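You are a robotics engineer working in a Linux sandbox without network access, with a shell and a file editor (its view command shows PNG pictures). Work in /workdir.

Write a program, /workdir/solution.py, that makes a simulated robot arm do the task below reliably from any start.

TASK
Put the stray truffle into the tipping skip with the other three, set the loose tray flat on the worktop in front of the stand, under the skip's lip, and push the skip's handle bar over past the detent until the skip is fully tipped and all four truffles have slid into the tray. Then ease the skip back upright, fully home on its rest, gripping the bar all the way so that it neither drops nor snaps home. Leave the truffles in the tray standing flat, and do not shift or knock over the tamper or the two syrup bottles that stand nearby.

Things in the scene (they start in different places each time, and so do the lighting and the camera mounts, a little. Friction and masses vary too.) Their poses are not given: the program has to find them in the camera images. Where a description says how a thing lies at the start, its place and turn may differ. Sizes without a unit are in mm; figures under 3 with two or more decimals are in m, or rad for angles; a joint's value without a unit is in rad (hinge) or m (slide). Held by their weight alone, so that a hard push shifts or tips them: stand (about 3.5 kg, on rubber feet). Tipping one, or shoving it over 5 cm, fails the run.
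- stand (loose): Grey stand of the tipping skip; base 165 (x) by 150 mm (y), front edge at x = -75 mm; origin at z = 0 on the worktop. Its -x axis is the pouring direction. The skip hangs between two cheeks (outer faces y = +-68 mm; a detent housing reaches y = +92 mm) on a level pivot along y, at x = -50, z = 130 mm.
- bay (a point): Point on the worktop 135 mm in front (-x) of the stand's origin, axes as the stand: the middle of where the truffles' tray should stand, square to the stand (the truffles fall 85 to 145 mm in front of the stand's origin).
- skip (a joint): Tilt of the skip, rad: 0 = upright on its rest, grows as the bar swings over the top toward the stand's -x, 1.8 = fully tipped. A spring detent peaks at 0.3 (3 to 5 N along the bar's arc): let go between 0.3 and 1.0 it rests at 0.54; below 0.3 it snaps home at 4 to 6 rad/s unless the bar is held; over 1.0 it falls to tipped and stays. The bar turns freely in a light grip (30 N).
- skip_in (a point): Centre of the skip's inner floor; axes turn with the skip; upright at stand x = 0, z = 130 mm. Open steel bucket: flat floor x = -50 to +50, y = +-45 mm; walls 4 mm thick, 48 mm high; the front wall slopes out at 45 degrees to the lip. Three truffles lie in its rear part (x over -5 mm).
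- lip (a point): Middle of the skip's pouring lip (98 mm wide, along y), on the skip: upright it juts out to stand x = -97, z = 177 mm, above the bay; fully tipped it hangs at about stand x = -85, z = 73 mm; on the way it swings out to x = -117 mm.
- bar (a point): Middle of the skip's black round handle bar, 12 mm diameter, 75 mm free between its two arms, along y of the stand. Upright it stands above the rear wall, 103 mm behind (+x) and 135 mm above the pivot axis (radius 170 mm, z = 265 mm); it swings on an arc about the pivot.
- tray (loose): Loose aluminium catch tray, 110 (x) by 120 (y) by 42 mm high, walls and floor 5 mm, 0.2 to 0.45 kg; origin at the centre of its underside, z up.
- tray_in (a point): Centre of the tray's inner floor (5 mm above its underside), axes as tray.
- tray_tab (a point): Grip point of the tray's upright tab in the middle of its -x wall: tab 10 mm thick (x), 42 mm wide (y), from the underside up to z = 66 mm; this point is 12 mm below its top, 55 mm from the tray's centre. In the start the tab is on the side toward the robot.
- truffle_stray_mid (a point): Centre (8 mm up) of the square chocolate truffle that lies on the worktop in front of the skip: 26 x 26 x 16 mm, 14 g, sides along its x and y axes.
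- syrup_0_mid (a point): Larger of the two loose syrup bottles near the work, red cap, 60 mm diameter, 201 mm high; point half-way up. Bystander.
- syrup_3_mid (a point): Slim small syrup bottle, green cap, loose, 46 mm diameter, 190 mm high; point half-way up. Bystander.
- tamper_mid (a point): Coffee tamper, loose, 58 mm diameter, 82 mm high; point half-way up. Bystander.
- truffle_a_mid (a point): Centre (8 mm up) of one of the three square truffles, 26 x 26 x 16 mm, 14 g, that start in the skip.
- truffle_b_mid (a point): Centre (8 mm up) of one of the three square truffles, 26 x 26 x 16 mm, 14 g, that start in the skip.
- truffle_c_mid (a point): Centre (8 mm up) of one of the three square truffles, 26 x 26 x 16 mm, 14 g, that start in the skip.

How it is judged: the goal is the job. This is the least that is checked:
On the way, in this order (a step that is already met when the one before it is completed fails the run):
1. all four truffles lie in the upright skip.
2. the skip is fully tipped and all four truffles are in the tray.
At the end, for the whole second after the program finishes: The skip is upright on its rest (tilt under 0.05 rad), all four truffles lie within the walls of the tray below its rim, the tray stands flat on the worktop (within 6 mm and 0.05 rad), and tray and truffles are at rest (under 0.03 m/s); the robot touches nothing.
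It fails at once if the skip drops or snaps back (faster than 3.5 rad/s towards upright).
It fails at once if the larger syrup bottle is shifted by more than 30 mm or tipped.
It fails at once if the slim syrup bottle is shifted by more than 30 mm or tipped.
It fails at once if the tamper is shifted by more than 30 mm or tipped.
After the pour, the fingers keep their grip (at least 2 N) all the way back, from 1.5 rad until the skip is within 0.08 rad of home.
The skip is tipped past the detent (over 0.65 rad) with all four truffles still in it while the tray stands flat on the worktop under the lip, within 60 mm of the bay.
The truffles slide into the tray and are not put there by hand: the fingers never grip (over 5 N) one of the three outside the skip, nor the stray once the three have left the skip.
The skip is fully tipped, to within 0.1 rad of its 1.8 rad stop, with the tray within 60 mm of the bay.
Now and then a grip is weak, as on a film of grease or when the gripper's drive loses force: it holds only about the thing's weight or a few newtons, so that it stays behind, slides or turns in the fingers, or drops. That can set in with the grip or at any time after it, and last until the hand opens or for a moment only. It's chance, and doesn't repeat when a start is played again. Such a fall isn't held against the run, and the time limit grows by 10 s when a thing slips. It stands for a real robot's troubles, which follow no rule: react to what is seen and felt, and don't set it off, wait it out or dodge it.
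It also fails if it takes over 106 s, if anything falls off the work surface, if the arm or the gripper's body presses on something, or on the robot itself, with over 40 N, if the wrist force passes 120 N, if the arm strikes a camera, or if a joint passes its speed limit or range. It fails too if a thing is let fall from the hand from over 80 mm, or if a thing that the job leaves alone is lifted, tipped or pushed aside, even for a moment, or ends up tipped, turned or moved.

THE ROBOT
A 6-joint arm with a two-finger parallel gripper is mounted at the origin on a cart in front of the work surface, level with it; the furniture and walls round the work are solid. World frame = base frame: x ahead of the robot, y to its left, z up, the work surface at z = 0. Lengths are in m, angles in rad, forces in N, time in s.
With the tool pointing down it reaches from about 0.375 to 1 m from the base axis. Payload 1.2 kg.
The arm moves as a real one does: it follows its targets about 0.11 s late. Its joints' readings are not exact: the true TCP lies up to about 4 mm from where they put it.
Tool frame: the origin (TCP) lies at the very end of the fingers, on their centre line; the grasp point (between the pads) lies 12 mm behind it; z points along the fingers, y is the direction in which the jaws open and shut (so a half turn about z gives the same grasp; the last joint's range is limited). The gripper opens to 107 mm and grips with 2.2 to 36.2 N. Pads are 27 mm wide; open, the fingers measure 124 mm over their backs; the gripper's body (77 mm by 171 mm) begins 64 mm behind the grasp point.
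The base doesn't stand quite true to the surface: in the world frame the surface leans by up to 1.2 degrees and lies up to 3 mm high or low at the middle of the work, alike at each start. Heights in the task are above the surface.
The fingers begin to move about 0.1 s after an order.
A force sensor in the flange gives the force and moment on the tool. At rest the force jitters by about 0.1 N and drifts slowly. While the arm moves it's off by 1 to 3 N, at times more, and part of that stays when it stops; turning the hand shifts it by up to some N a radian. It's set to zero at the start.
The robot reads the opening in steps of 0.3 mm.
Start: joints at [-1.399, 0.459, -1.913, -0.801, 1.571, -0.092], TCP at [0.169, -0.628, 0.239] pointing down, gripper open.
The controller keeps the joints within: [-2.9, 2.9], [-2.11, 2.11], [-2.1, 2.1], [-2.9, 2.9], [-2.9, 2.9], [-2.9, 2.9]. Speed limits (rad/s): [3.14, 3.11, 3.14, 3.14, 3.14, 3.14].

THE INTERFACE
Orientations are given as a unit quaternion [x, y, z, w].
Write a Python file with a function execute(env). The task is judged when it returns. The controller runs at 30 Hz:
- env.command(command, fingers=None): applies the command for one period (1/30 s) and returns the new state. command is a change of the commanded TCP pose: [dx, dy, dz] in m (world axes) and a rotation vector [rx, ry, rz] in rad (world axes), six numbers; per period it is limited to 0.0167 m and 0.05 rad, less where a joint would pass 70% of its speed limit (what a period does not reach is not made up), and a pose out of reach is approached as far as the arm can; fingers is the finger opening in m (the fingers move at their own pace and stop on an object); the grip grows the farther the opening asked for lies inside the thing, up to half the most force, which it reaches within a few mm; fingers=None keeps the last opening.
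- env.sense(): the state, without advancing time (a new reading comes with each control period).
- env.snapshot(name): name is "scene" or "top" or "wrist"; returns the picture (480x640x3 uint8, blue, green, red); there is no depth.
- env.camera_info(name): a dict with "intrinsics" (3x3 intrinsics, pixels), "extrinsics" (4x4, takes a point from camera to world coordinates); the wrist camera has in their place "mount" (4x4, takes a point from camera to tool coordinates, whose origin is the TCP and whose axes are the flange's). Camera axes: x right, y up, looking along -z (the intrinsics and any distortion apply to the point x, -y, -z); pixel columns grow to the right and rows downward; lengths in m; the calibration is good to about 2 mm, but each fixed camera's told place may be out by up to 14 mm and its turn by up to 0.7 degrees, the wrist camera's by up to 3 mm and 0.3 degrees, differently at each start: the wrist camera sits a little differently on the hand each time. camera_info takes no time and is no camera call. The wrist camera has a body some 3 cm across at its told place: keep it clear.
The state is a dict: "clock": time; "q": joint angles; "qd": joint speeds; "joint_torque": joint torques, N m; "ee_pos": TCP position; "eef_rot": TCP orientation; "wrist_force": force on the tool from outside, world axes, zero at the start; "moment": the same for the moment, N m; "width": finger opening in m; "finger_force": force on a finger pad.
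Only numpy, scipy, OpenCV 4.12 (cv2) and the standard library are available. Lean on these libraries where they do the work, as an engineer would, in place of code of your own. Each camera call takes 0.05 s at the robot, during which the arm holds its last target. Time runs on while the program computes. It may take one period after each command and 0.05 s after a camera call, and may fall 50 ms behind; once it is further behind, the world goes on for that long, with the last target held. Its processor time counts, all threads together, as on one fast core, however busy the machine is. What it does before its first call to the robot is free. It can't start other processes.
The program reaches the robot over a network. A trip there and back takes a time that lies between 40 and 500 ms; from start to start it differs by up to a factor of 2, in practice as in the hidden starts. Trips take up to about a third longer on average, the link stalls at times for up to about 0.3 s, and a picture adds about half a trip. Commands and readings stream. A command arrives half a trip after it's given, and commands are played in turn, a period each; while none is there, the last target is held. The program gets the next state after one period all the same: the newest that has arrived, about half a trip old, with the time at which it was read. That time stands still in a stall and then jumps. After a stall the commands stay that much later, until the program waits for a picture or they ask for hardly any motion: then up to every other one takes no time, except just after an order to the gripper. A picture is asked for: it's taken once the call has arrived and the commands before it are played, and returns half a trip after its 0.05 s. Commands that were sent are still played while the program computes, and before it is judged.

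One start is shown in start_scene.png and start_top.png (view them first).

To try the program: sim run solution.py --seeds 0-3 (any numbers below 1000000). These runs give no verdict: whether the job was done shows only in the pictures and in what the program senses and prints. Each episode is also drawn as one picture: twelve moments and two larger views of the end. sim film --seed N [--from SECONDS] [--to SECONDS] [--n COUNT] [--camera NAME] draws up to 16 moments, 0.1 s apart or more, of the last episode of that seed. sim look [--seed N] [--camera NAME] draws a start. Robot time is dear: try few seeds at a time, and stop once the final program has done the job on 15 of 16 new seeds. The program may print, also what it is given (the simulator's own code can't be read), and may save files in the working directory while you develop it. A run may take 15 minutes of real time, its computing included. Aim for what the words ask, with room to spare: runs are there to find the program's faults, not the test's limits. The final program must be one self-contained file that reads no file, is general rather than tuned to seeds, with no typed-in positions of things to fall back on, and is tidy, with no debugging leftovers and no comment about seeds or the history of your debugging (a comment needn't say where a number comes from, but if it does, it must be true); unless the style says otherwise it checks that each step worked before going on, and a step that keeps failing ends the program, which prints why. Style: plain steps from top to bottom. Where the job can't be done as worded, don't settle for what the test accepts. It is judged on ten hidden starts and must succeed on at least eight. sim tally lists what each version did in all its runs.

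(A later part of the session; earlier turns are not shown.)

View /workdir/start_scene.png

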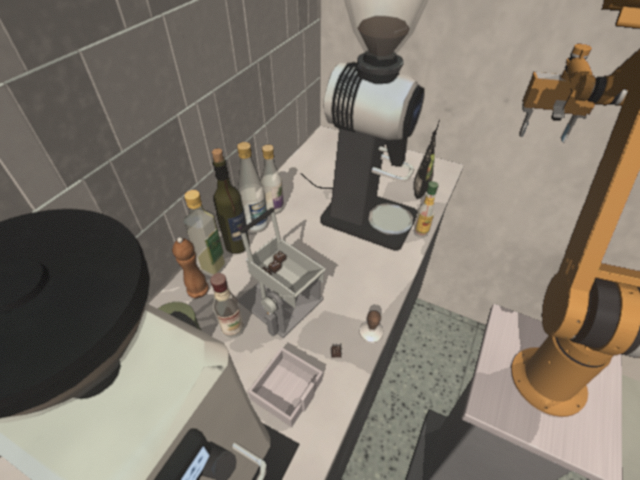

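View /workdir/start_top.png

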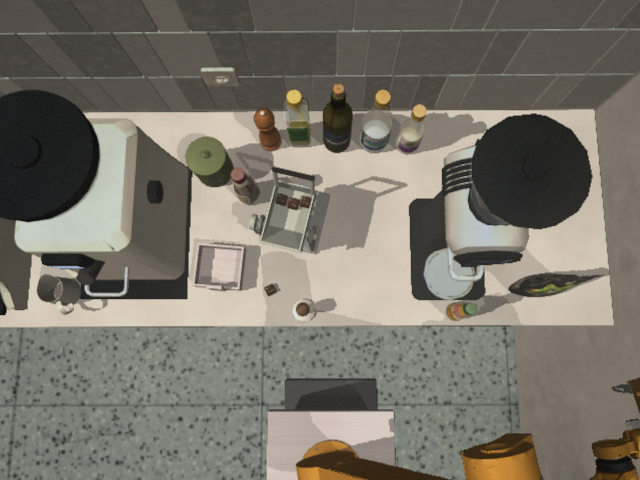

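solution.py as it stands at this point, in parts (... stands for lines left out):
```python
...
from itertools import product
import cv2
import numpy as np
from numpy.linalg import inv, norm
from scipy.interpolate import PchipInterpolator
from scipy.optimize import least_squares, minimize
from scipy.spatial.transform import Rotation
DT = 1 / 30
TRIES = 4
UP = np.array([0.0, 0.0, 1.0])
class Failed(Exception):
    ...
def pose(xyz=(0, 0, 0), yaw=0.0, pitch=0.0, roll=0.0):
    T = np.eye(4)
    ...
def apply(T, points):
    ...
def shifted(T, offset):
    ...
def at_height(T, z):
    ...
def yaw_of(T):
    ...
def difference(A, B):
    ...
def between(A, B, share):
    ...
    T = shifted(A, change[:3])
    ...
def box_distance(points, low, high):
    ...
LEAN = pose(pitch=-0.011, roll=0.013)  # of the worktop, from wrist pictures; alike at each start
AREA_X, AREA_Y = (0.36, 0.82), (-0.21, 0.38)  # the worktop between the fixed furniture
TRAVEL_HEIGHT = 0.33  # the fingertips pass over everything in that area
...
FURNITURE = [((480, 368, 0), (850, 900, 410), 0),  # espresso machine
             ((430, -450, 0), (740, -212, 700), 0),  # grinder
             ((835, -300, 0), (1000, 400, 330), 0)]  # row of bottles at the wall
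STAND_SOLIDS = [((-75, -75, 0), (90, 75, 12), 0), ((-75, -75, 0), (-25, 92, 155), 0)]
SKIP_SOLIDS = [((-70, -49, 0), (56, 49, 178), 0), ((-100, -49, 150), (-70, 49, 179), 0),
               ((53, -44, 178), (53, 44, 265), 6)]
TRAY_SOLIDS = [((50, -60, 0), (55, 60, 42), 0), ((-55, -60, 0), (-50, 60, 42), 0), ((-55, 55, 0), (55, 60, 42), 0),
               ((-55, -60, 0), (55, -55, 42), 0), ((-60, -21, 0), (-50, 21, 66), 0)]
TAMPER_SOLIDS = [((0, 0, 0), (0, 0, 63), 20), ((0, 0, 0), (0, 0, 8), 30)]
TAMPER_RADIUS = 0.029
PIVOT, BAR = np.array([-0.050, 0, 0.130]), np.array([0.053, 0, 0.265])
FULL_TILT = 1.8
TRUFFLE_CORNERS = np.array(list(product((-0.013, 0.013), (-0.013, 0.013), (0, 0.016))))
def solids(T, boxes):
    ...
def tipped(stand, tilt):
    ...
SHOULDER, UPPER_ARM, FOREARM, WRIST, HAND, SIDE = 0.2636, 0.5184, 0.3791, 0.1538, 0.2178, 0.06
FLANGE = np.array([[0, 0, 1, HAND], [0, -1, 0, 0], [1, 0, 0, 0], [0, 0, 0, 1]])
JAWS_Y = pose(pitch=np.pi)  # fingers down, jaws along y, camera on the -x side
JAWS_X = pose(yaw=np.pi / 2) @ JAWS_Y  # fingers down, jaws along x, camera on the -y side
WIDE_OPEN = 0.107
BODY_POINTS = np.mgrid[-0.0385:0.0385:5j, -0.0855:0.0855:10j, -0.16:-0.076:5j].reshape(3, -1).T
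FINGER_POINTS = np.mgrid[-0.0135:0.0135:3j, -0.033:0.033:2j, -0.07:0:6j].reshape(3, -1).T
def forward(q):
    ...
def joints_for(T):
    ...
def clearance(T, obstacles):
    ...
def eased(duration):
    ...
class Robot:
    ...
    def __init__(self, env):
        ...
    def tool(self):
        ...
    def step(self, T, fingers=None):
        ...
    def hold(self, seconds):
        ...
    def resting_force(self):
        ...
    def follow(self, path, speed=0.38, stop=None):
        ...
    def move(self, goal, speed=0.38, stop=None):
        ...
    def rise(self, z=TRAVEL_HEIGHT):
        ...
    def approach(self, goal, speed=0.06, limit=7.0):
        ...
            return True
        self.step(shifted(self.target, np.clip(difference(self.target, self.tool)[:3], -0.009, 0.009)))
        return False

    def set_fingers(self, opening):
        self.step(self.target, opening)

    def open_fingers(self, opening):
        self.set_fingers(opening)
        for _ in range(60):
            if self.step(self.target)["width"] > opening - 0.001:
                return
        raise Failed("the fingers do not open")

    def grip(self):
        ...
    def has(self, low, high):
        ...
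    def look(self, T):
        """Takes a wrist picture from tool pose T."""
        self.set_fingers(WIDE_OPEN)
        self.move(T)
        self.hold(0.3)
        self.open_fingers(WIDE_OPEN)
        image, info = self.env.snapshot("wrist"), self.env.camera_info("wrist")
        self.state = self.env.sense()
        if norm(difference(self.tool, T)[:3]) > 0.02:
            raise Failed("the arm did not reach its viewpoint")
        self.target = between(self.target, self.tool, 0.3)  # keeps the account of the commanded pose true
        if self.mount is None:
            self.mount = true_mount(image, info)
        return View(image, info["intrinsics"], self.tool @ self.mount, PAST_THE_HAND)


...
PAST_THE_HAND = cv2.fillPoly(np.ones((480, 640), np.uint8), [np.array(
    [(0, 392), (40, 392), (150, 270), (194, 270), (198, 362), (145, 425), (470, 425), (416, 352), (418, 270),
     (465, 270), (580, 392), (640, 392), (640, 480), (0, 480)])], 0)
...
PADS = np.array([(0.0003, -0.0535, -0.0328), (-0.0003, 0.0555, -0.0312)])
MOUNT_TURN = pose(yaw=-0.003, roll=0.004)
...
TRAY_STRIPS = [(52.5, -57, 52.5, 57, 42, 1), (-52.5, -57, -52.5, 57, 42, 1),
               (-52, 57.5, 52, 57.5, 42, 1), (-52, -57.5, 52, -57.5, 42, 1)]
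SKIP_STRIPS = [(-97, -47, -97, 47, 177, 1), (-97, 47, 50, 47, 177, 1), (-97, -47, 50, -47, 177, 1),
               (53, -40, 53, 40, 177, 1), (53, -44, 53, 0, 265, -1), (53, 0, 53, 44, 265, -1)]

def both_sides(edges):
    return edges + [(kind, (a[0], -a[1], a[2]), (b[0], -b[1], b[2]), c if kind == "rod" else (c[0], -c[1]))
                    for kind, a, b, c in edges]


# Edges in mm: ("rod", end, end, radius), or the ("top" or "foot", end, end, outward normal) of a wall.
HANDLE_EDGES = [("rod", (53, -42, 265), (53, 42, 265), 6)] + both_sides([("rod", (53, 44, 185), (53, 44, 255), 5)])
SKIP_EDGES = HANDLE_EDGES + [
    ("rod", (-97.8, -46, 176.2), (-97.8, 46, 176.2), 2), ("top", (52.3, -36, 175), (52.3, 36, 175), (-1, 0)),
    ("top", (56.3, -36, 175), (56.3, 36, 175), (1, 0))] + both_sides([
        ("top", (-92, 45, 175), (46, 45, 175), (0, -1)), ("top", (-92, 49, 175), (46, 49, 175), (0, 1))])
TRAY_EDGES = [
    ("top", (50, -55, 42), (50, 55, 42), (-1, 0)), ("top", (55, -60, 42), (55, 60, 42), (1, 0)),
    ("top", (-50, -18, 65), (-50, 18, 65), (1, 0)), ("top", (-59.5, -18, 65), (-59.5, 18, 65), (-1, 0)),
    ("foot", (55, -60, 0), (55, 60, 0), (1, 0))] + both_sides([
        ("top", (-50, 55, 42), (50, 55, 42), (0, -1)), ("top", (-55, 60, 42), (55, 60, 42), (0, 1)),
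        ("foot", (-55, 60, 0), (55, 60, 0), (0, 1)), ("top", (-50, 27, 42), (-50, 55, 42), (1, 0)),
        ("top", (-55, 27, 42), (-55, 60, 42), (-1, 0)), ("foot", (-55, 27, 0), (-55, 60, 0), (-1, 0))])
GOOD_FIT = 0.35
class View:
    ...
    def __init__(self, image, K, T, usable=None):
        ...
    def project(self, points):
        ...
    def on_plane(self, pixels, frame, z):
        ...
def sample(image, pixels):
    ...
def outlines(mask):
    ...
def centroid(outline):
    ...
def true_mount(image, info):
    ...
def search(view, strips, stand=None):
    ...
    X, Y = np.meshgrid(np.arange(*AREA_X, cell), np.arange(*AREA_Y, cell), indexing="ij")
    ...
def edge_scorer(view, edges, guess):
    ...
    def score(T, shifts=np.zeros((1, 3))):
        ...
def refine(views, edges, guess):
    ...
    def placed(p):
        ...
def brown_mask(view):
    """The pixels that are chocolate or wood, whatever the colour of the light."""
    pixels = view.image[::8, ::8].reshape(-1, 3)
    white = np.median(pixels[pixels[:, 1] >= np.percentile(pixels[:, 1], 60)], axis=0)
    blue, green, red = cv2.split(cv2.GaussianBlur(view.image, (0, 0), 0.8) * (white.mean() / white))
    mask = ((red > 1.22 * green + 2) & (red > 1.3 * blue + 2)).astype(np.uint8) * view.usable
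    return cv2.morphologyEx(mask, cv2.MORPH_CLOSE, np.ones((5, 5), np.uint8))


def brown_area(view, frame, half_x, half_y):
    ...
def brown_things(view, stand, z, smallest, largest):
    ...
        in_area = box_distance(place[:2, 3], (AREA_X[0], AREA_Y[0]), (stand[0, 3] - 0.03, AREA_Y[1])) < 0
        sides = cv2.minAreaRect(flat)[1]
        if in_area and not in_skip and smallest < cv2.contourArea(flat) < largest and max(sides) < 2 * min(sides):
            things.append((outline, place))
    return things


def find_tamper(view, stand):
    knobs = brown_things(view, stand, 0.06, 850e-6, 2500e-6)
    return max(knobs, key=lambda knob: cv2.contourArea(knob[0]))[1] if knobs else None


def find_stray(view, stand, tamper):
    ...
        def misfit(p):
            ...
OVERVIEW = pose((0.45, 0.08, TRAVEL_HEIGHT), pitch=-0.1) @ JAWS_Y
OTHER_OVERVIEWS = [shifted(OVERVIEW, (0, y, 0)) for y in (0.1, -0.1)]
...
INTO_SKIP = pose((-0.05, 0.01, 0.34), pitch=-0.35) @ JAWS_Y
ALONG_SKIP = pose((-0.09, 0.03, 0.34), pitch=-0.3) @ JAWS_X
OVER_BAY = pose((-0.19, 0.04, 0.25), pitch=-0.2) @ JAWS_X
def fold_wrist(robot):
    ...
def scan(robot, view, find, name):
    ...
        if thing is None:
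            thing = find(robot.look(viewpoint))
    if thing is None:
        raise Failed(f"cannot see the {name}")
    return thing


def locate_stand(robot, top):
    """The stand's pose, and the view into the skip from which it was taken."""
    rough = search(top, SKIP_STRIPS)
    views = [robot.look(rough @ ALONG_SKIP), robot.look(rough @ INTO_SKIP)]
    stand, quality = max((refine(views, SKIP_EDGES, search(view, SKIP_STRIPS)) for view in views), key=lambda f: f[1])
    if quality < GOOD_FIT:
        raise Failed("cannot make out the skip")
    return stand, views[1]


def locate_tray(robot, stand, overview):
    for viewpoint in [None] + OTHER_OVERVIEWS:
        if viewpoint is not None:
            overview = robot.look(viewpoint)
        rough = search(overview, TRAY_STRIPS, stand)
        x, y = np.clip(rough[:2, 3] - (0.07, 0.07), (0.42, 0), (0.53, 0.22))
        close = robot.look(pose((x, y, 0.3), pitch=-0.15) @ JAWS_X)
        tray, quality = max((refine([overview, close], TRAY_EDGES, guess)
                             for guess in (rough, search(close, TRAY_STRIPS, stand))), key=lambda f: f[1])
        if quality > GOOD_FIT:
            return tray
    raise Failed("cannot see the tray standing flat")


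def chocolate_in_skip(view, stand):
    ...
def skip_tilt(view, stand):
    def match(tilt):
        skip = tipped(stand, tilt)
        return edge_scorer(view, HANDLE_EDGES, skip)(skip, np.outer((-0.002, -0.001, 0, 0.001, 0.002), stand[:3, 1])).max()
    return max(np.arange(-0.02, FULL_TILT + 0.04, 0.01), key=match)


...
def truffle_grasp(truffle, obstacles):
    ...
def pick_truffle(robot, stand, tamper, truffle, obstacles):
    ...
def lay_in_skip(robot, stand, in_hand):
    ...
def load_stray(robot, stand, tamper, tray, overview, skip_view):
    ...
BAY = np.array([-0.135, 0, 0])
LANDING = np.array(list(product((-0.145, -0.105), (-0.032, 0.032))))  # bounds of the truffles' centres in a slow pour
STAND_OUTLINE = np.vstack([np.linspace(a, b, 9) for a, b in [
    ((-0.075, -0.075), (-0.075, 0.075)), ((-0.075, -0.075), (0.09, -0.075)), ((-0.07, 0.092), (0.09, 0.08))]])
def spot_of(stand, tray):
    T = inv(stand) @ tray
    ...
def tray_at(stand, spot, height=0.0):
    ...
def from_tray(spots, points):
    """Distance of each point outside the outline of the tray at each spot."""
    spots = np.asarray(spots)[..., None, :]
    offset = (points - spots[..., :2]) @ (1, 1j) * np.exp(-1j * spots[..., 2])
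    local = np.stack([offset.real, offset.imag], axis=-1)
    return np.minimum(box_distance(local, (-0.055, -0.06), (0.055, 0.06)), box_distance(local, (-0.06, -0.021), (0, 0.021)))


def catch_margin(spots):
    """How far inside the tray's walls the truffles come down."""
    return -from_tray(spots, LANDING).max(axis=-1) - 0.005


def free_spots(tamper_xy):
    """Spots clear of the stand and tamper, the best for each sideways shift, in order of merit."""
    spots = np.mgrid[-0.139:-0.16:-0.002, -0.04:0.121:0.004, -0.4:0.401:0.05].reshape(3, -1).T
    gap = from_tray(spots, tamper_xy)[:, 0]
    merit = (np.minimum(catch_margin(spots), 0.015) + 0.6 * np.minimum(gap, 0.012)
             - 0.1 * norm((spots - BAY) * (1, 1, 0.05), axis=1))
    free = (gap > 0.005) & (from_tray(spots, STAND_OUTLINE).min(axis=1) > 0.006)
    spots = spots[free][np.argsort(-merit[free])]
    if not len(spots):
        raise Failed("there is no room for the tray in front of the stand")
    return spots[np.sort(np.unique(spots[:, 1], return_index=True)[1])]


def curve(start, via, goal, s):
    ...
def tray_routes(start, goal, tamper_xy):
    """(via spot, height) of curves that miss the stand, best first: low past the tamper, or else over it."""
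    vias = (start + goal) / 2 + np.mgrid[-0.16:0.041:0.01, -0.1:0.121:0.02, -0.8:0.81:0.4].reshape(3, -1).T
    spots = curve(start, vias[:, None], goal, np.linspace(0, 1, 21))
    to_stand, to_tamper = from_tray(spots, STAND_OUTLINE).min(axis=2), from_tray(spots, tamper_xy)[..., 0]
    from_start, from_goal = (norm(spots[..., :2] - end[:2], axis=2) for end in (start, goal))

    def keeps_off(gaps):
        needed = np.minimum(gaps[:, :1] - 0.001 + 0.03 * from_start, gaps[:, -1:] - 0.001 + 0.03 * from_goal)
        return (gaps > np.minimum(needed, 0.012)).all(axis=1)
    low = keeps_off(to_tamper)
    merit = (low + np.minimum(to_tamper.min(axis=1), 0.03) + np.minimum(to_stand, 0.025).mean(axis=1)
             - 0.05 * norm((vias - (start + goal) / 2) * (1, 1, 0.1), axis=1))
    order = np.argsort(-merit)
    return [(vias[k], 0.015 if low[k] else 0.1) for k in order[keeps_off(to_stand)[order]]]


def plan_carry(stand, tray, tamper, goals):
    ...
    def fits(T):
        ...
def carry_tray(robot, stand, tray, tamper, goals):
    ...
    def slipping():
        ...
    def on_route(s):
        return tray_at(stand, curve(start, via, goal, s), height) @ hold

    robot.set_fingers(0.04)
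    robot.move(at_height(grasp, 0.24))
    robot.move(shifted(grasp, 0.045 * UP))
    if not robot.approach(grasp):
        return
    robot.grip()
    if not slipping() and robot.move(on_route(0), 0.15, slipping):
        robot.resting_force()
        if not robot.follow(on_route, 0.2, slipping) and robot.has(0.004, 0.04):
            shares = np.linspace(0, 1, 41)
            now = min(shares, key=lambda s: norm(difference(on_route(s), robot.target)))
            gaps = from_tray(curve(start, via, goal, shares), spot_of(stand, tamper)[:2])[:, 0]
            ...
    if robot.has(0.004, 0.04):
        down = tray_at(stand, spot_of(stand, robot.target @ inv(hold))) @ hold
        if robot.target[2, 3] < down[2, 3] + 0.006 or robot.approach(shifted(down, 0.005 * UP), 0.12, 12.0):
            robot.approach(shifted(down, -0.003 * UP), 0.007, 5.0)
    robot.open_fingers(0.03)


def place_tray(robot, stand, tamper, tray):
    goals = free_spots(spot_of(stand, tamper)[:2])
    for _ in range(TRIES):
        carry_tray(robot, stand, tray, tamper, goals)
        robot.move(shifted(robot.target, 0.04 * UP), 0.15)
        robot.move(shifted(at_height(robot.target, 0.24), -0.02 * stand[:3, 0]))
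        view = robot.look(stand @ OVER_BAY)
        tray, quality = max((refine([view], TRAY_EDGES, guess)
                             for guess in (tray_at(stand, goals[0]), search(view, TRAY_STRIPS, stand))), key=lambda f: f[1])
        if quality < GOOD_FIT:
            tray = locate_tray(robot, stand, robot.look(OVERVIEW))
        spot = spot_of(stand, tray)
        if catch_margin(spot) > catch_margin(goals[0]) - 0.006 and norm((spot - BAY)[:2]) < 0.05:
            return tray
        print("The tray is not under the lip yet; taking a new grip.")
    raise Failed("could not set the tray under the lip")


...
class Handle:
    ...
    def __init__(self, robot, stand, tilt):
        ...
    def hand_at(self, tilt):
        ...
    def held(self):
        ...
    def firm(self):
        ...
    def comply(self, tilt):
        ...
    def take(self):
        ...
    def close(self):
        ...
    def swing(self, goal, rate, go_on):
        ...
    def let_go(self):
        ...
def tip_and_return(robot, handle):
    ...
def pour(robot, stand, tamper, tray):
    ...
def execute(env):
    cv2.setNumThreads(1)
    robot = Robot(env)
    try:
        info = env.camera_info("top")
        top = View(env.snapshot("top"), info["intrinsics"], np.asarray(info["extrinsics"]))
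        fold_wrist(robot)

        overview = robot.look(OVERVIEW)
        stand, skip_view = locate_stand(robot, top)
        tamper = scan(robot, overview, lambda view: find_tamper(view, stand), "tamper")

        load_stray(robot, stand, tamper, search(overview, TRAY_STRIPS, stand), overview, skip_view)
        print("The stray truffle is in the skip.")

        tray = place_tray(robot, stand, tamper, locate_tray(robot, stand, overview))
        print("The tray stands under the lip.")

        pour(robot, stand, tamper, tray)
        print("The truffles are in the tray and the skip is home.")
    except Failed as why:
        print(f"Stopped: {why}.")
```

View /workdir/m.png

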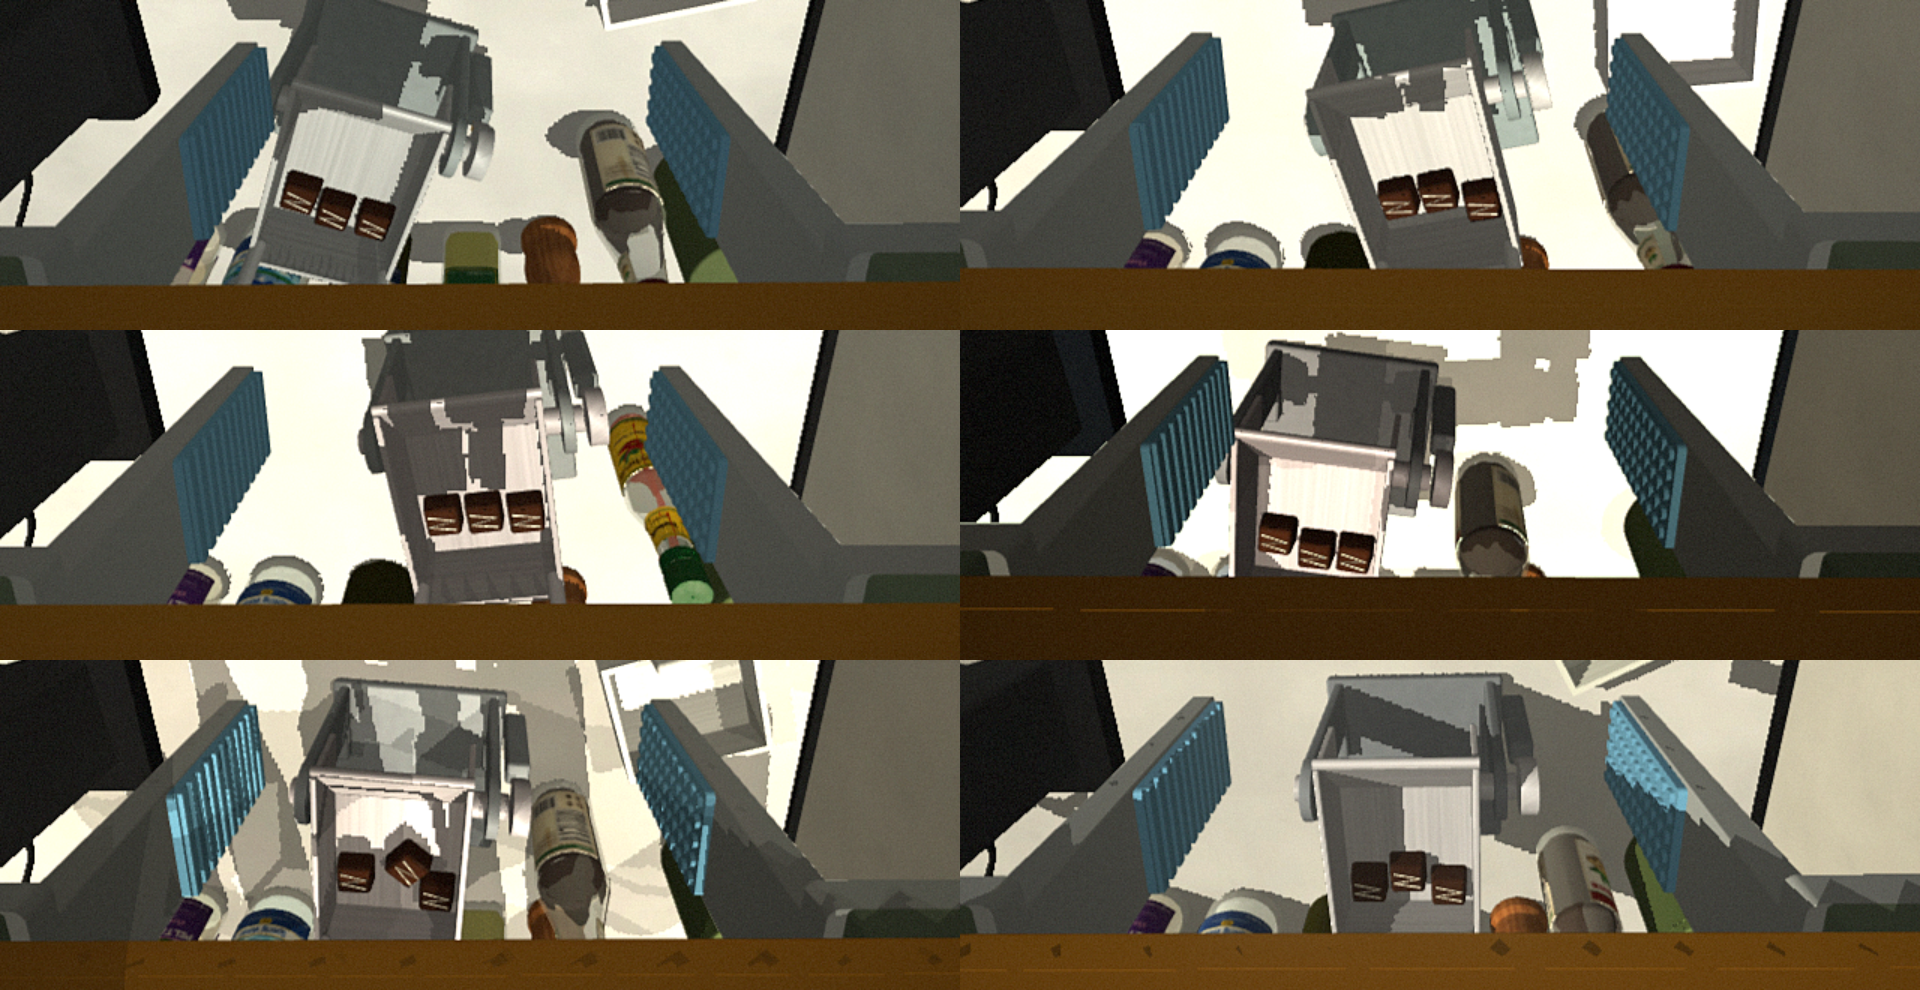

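```bash
cd /workdir; cat > ed.py <<'E'
def edit(*pairs):
    s=open('/workdir/solution.py').read()
    for a,b in pairs:
        assert s.count(a)==1,(s.count(a),a)
        s=s.replace(a,b)
    open('/workdir/solution.py','w').write(s)
E
python3 - <<'E'
from ed import edit
edit(("0.06, 850e-6","0.06, 620e-6"),
('def catch_margin(spots):','def tamper_gap(spots, tamper_xy):\n    return from_tray(spots, tamper_xy)[..., 0] - TAMPER_RADIUS\n\n\ndef catch_margin(spots):'),
("gap = from_tray(spots, tamper_xy)[:, 0]","gap = tamper_gap(spots, tamper_xy)"),
(".min(axis=2), from_tray(spots, tamper_xy)[..., 0]",".min(axis=2), tamper_gap(spots, tamper_xy)"),
("from_tray(curve(start, via, goal, shares), spot_of(stand, tamper)[:2])[:, 0]","tamper_gap(curve(start, via, goal, shares), spot_of(stand, tamper)[:2])"))
E
python3 t3.py | grep -v '^ [ST] '
cat > wrap.py <<'E'

import pickle as _pk, hashlib as _h, functools as _ft
_exec=execute
def execute(env):
    np.set_printoptions(precision=4,suppress=True,linewidth=220)
    L=[];V=[];EV=[];stack=['']
    class W:
        def command(s,c,f=None):
            st=env.command(c,f);L.append((stack[-1],st,getattr(W,'h',None) and (W.h.tilt,W.h.give.copy(),W.h.rest.copy())));return st
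        def sense(s): return env.sense()
        def camera_info(s,n): return env.camera_info(n)
        def snapshot(s,n):
            im=env.snapshot(n);V.append((n,im,env.camera_info(n),env.sense()));return im
    def fmt(r):
        if isinstance(r,tuple): return ' | '.join(fmt(x) for x in r)
        if isinstance(r,np.ndarray) and r.shape==(4,4): return '%s y%.3f z%s'%(r[:3,3],yaw_of(r),r[:2,2].round(2))
        if isinstance(r,float): return '%.5f'%r
        return '' if isinstance(r,View) else str(r)
    def trace(f,name,show):
        def g(*a,**k):
            stack.append(name)
            if name=='take': W.h=a[0]
            try: r=f(*a,**k)
            finally: stack.pop()
            if show==1 or (show==2 and not r): print('%.1f'%env.sense()['clock'],name,fmt(r))
            if name in('locate_stand','find_tamper','locate_tray','place_tray'): EV.append((name,r[0] if isinstance(r,tuple) else r))
            return r
        return g
    G=globals();saved=[]
    for n in 'refine locate_stand find_tamper find_stray locate_tray plan_carry place_tray chocolate_in_skip skip_tilt'.split(): saved.append((None,n,G[n]));G[n]=trace(G[n],n,n not in('locate_stand','locate_tray','place_tray'))
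    for c,n,sh in((Robot,'approach',2),(Robot,'grip',0),(Robot,'open_fingers',0),(Handle,'take',1),(Handle,'swing',1)): saved.append((c,n,getattr(c,n)));setattr(c,n,trace(getattr(c,n),n,sh))
    try: _exec(W())
    finally:
        for c,n,f in saved: G.__setitem__(n,f) if c is None else setattr(c,n,f)
        D=dict(EV)
        if 'place_tray' in D: print('spot',spot_of(D['locate_stand'],D['place_tray']),'tamper',spot_of(D['locate_stand'],D['find_tamper']))
        h=_h.md5(V[0][2]['extrinsics'].tobytes()).hexdigest()[:4];print('log',h)
        _pk.dump((L,V,EV),open('/workdir/d/r_%s.pkl'%h,'wb'))
E
echo 'cd /workdir; cat solution.py wrap.py > dev.py; sim run dev.py --seeds $1' > run.sh
```

View /workdir/m.png

```text
d/w_09a1.pkl [-2.435  0.968 -1.36 ] [0.635 0.075 0.   ]
 tamper [-179.385   69.756    0.   ] stray (array([-194.312,  -24.328]), np.float64(0.5)) [853, 415]
 tamper [-183.01    65.114    0.   ] stray (array([-191.686,  -28.243]), np.float64(0.5)) [703, 420]
 tamper [-179.913   70.229    0.   ] stray (array([-194.987,  -24.482]), np.float64(0.53)) [1036, 419]
 choc 1986.9837499999999 1999.7324999999998 0.02 7.520566940307617
 goal [-0.143 -0.02   0.15 ] 0.0032850276823786053
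  1.1442377452219667e-17 [-0.296  0.051 -0.2  ] [-0.143 -0.02   0.15 ] 0.1 0.8389613628387451
  [ 0.392  0.22  -0.893] 0.031254999956039774 [ 0.343  0.    -0.939] 1.7698769569396973
d/w_39b9.pkl [-0.902  2.946 -2.328] [0.653 0.023 0.   ]
 tamper [-230.52   115.346   -0.   ] stray (array([-193.597,  -30.09 ]), np.float64(0.03)) [447, 888]
 tamper False stray (array([-191.024,  -34.194]), np.float64(0.02)) [407]
 tamper [-230.611  115.871   -0.   ] stray (array([-193.97 ,  -30.025]), np.float64(1.57)) [1140, 447]
 choc 2154.53875 2001.55375 -0.01 7.5129265785217285
 goal [-0.139  0.     0.   ] 0.015999999999999983
  1.1442377452219667e-17 [-0.153  0.207 -0.215] [-0.139  0.     0.   ] 0.1 0.7570428848266602
  [ 0.16   0.017 -0.987] 0.04545621483855833 [ 0.343  0.    -0.939] 1.768660545349121
d/w_511f.pkl [-3.851  1.061 -0.382] [0.625 0.083 0.   ]
 tamper [-170.258  165.605    0.   ] stray (array([-190.568,   26.732]), np.float64(1.31)) [411, 907]
 tamper False stray (array([-191.175,   21.842]), np.float64(1.32)) [431]
 tamper False stray (array([-192.401,   26.447]), np.float64(1.31)) [414]
 choc 2005.1962500000002 2019.76625 0.030000000000000002 6.409765720367432
 goal [-0.139  0.     0.   ] 0.015999999999999983
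  1.1442377452219667e-17 [-0.193  0.203 -0.867] [-0.139  0.     0.   ] 0.1 0.6969077587127686
  [ 0.155 -0.026 -0.988] 0.027508437150225367 [ 0.343  0.    -0.939] 1.6516659259796143
d/w_e5a3.pkl [-4.356  0.313 -3.755] [ 0.663 -0.007  0.   ]
 tamper [-279.781   93.535   -0.   ] stray (array([-187.614,  -13.306]), np.float64(0.7)) [432, 843]
 tamper [-281.066   90.678   -0.   ] stray (array([-186.399,  -17.244]), np.float64(0.74)) [1145, 414]
 tamper [-279.857   94.247   -0.   ] stray (array([-188.739,  -13.611]), np.float64(0.73)) [436, 986]
 choc 2118.11375 2067.1187499999996 0.45999999999999996 5.555302143096924
 goal [-0.139  0.     0.   ] 0.015999999999999983
  1.1442377452219667e-17 [-0.149  0.227  0.248] [-0.139  0.     0.   ] 0.015 0.6610536575317383
  [ 0.343  0.292 -0.893] 0.044941033017060955 [ 0.343  0.    -0.939] 1.160900354385376
d/w_5a2b.pkl [-2.561  1.168 -1.043] [0.653 0.048 0.   ]
 tamper [-252.566  114.836    0.   ] stray (array([-188.285,   27.897]), np.float64(0.96)) [319, 790]
 tamper [-253.787  112.323    0.   ] stray (array([-188.116,   25.843]), np.float64(1.02)) [1144, 440]
 tamper [-254.597  113.063    0.   ] stray (array([-190.241,   28.418]), np.float64(0.97)) [366, 832]
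 choc 1225.70125 1209.31 0.009999999999999998 4.485243320465088
 goal [-0.139  0.     0.   ] 0.015999999999999983
  1.1442377452219667e-17 [-0.162  0.16  -0.165] [-0.139  0.     0.   ] 0.1 0.6717896461486816
  [ 0.332  0.474 -0.816] 0.036729158883395896 [ 0.343  0.    -0.939] 1.532064437866211
```

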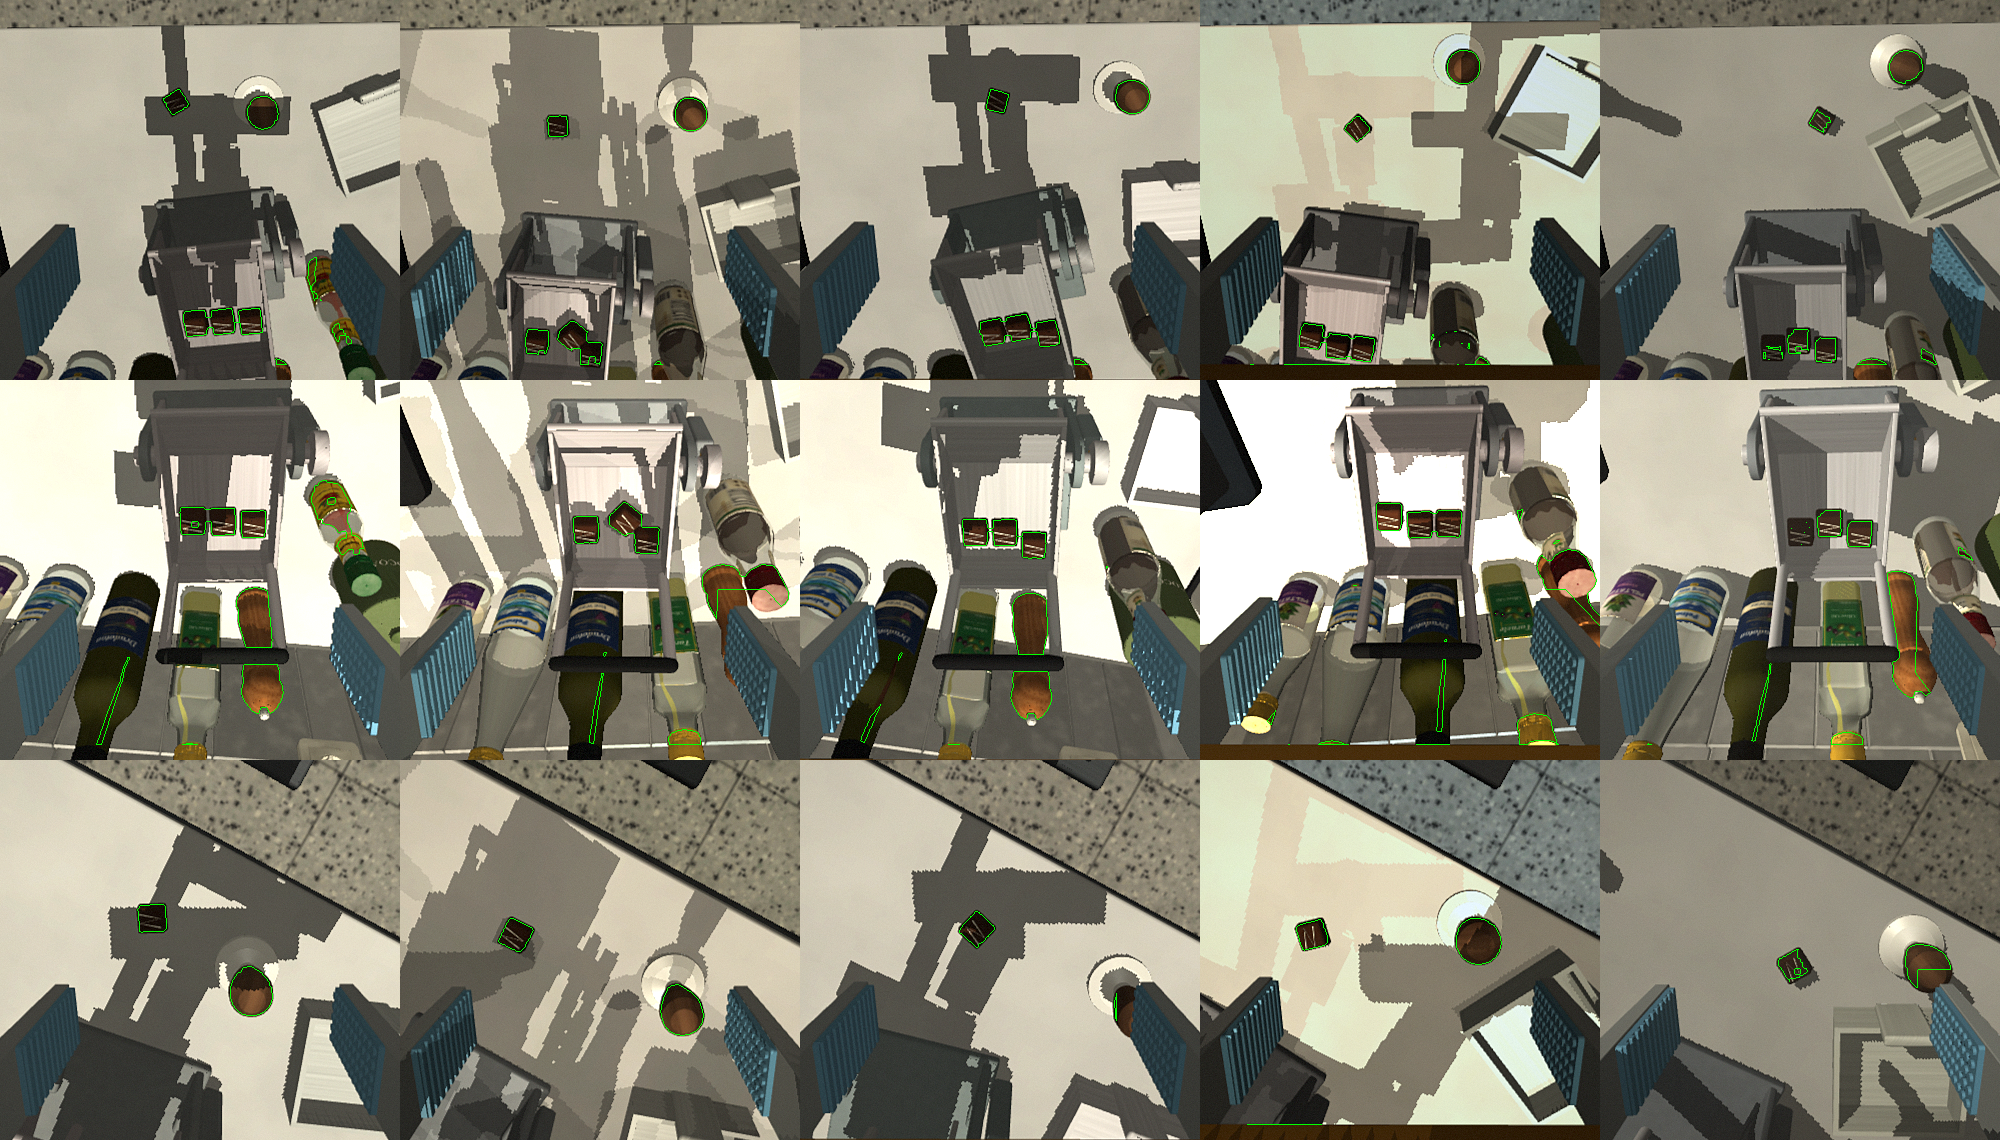

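```bash
cd /workdir; python3 - <<'E'
from solution import *
import pickle,glob,os
np.set_printoptions(precision=2,suppress=True)
F=sorted(glob.glob('d/w_*'),key=os.path.getmtime)
for name,X,Y in [('tr',1797,527),('tr',1800,536),('tr',1793,540),('tr',1824,117),('tr',1821,121),('tr',1800,960),('tr',1794,966),('tr',1830,520),('tr',152,918),('sk',1800,490),('sk',1400,430),('sk',1370,480),('sk',1420,560),('sk',1480,500),('sk',200,440),('sk',200,490),('sk',200,555),('sk',610,570),('sk',565,500),('sh',1500,70),('sh',1320,140),('sh',1540,1000),('sh',560,160),('sh',1835,128)]:
    V=pickle.load(open(F[X//400],'rb'));im=V[2+(0,1,4)[Y//380]][1].astype('f')
    p=im[::8,::8].reshape(-1,3);w=np.median(p[p[:,1]>=np.percentile(p[:,1],60)],axis=0)
    b,g,r=cv2.GaussianBlur(im,(0,0),1)[Y%380+60,X%400+100]/w;print(name,X//400,w,np.array([g,r/g,r/b]))
E
```

```text
tr 4 [133. 148. 153.] [0.17 1.23 1.38]
tr 4 [133. 148. 153.] [0.23 1.14 1.24]
tr 4 [133. 148. 153.] [0.33 1.09 1.17]
tr 4 [ 96. 107. 111.] [0.25 1.34 1.57]
tr 4 [ 96. 107. 111.] [0.27 1.27 1.49]
tr 4 [ 92. 103. 106.] [0.22 1.36 1.51]
tr 4 [ 92. 103. 106.] [0.25 1.35 1.6 ]
tr 4 [133. 148. 153.] [0.21 1.48 1.82]
tr 0 [137. 152. 156.] [0.13 1.27 1.58]
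sk 4 [133. 148. 153.] [0.46 1.   0.96]
sk 3 [198. 223. 223.] [0.27 1.09 1.04]
sk 3 [198. 223. 223.] [0.42 1.1  1.05]
sk 3 [198. 223. 223.] [0.23 1.1  1.06]
sk 3 [198. 223. 223.] [0.37 1.05 1.04]
sk 0 [167. 184. 189.] [0.3  1.02 1.  ]
sk 0 [167. 184. 189.] [0.32 1.03 1.  ]
sk 0 [167. 184. 189.] [0.31 1.04 1.01]
sk 1 [144. 161. 169.] [0.46 1.02 0.99]
sk 1 [144. 161. 169.] [0.43 1.02 0.99]
sh 3 [130. 150. 147.] [1.   0.98 0.99]
sh 3 [130. 150. 147.] [0.91 1.09 1.09]
sh 3 [138. 160. 159.] [0.18 0.66 0.53]
sh 1 [110. 125. 131.] [0.67 0.99 1.  ]
sh 4 [ 96. 107. 111.] [0.49 0.99 1.  ]
```

```bash
cd /workdir; python3 - <<'E'
from ed import edit
edit(("""    mask = ((red > 1.22 * green + 2) & (red > 1.3 * blue + 2)).astype(np.uint8) * view.usable
    return cv2.morphologyEx(mask, cv2.MORPH_CLOSE""","""    brown = (red > 1.1 * green + 1) & (red > 1.16 * blue + 2) & (green < 0.75 * white.mean())
    mask = cv2.medianBlur(brown.astype(np.uint8) * view.usable, 3)
    return cv2.morphologyEx(mask, cv2.MORPH_CLOSE"""),
("""    def match(tilt):
        skip = tipped(stand, tilt)
        return edge_scorer(view, HANDLE_EDGES, skip)(skip, np.outer((-0.002, -0.001, 0, 0.001, 0.002), stand[:3, 1])).max()
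""",'''    """The tilt at which the skip's edges and its black bar best match the view."""
    def match(tilt):
        skip = tipped(stand, tilt)
        bar = view.project(apply(skip, np.linspace(BAR - (0, 0.04, 0), BAR + (0, 0.04, 0), 12)))
        brightness = np.percentile(sample(view.log, bar[None]), 80)
        edges = edge_scorer(view, SKIP_EDGES, skip)(skip, np.outer(np.linspace(-0.002, 0.002, 5), stand[:3, 1]))
        return edges.max() - 0.2 * (brightness if brightness > 0 else 5)
'''),
("""HANDLE_EDGES = [("rod", (53, -42, 265), (53, 42, 265), 6)] + both_sides([("rod", (53, 44, 185), (53, 44, 255), 5)])
SKIP_EDGES = HANDLE_EDGES + [
    ("rod", (-97.8, -46, 176.2), (-97.8, 46, 176.2), 2), ("top", (52.3, -36, 175), (52.3, 36, 175), (-1, 0)),
    ("top", (56.3, -36, 175), (56.3, 36, 175), (1, 0))] + both_sides([
""","""SKIP_EDGES = [
    ("rod", (53, -42, 265), (53, 42, 265), 6), ("rod", (-97.8, -46, 176.2), (-97.8, 46, 176.2), 2),
    ("top", (52.3, -36, 175), (52.3, 36, 175), (-1, 0)),
    ("top", (56.3, -36, 175), (56.3, 36, 175), (1, 0))] + both_sides([
        ("rod", (53, 44, 185), (53, 44, 255), 5),
"""))
E
python3 t3.py | grep -E 'choc|tamper'; bash run.sh 0
```

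```text
 tamper [-179.355   69.551    0.   ] stray (array([-194.163,  -24.635]), np.float64(0.53)) [923, 454]
 tamper [-183.138   64.856    0.   ] stray (array([-191.341,  -28.593]), np.float64(0.5)) [751, 457]
 tamper [-179.874   70.048    0.   ] stray (array([-195.187,  -24.233]), np.float64(0.54)) [1101, 453]
 choc 2274.7412499999996 2145.4325000000003 0.0 7.9017393589019775
 tamper [-230.446  115.326   -0.   ] stray (array([-193.752,  -29.892]), np.float64(0.02)) [475, 963]
 tamper False stray (array([-190.802,  -34.358]), np.float64(1.57)) [440]
 tamper [-230.675  115.848   -0.   ] stray (array([-193.934,  -30.039]), np.float64(0.01)) [1183, 474]
 choc 2271.09875 2103.5437500000003 0.0 7.308046817779541
 tamper [-170.306  165.378    0.   ] stray (array([-190.531,   26.409]), np.float64(1.29)) [455, 976]
 tamper False stray (array([-191.133,   21.854]), np.float64(1.3)) [459]
 tamper False stray (array([-192.431,   26.392]), np.float64(1.29)) [429]
 choc 2174.5724999999998 2119.935 0.009999999999999998 6.9695916175842285
 tamper [-279.583   93.88    -0.   ] stray (array([-188.065,  -13.448]), np.float64(0.7)) [471, 904]
 tamper [-280.879   90.656   -0.   ] stray (array([-186.686,  -17.234]), np.float64(0.75)) [1246, 443]
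 tamper [-279.915   94.216   -0.   ] stray (array([-188.669,  -13.52 ]), np.float64(0.73)) [464, 1030]
 choc 2218.2825 2172.75125 -0.01 7.5472633838653564
 tamper [-251.857  115.307    0.   ] stray (array([-188.703,   29.133]), np.float64(0.94)) [414, 923]
 tamper [-253.574  112.272    0.   ] stray (array([-188.113,   25.911]), np.float64(1.05)) [1228, 476]
 tamper [-254.557  112.788    0.   ] stray (array([-190.292,   28.871]), np.float64(1.0)) [433, 894]
 choc 2110.82875 1966.9500000000003 -0.02 7.57936429977417
seed 0: ran (102.76 s, 3.44 s of it while the program computed)
  peaks (forces smoothed over 0.04 s; joint_speed as a share of its limit): {'wrist_N': 29.16, 'joint_speed': 0.47}
  printed:
    11.1 refine [ 0.6566 -0.0061  0.0065] y-0.331 z[-0.01 -0.01] | 0.51253
    11.5 refine [ 0.6566 -0.0062  0.0065] y-0.331 z[-0.01 -0.01] | 0.51284
    11.5 find_tamper [0.4003 0.1765 0.0061] y-0.331 z[-0.01 -0.01]
    11.6 chocolate_in_skip 0.00222
    11.6 find_stray [0.4577 0.028  0.0048] y-0.092 z[-0.01 -0.01]
    13.3 find_stray [0.4567 0.0271 0.0048] y-0.131 z[-0.01 -0.01]
    23.4 chocolate_in_skip 0.00290
    The stray truffle is in the skip.
    26.2 refine [0.5233 0.2369 0.0068] y0.238 z[-0.01 -0.01] | 0.56704
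    26.4 refine [0.5233 0.2369 0.0068] y0.238 z[-0.01 -0.01] | 0.56704
    26.5 plan_carry [-0.055  0.     0.036] y-1.571 z[0. 0.] | [-0.1821  0.0933  0.2847] | [-0.139  0.     0.   ] | 0.01500
    38.3 refine [0.5271 0.0401 0.0036] y-0.334 z[-0.01 -0.01] | 0.61194
    38.4 refine [0.5271 0.0401 0.0035] y-0.334 z[-0.01 -0.01] | 0.61198
    The tray stands under the lip.
    42.7 take None
    44.1 swing True
    50.6 swing True
    55.6 swing True
    57.9 swing True
    61.4 skip_tilt 0.10000
    The pour is not complete (the skip is at 0.10 rad); taking the bar again.
    65.2 take None
    66.0 swing False
    67.5 swing True
    71.3 skip_tilt 0.09000
    The pour is not complete (the skip is at 0.09 rad); taking the bar again.
    75.2 take None
    76.1 swing True
    78.2 swing False
    81.2 skip_tilt 0.49000
    The pour is not complete (the skip is at 0.49 rad); taking the bar again.
    84.8 take None
    90.3 swing True
    95.3 swing True
    97.7 swing True
    101.4 skip_tilt 0.10000
    The pour is not complete (the skip is at 0.10 rad); taking the bar again.
    Stopped: could not empty the skip and ease it home.
    spot [-0.1376  0.0016 -0.003 ] tamper [-0.3018  0.0894  0.    ]
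    log 1825
seed 0 drawn, picture: /workdir/pics/film_8_0.png
1 run
```

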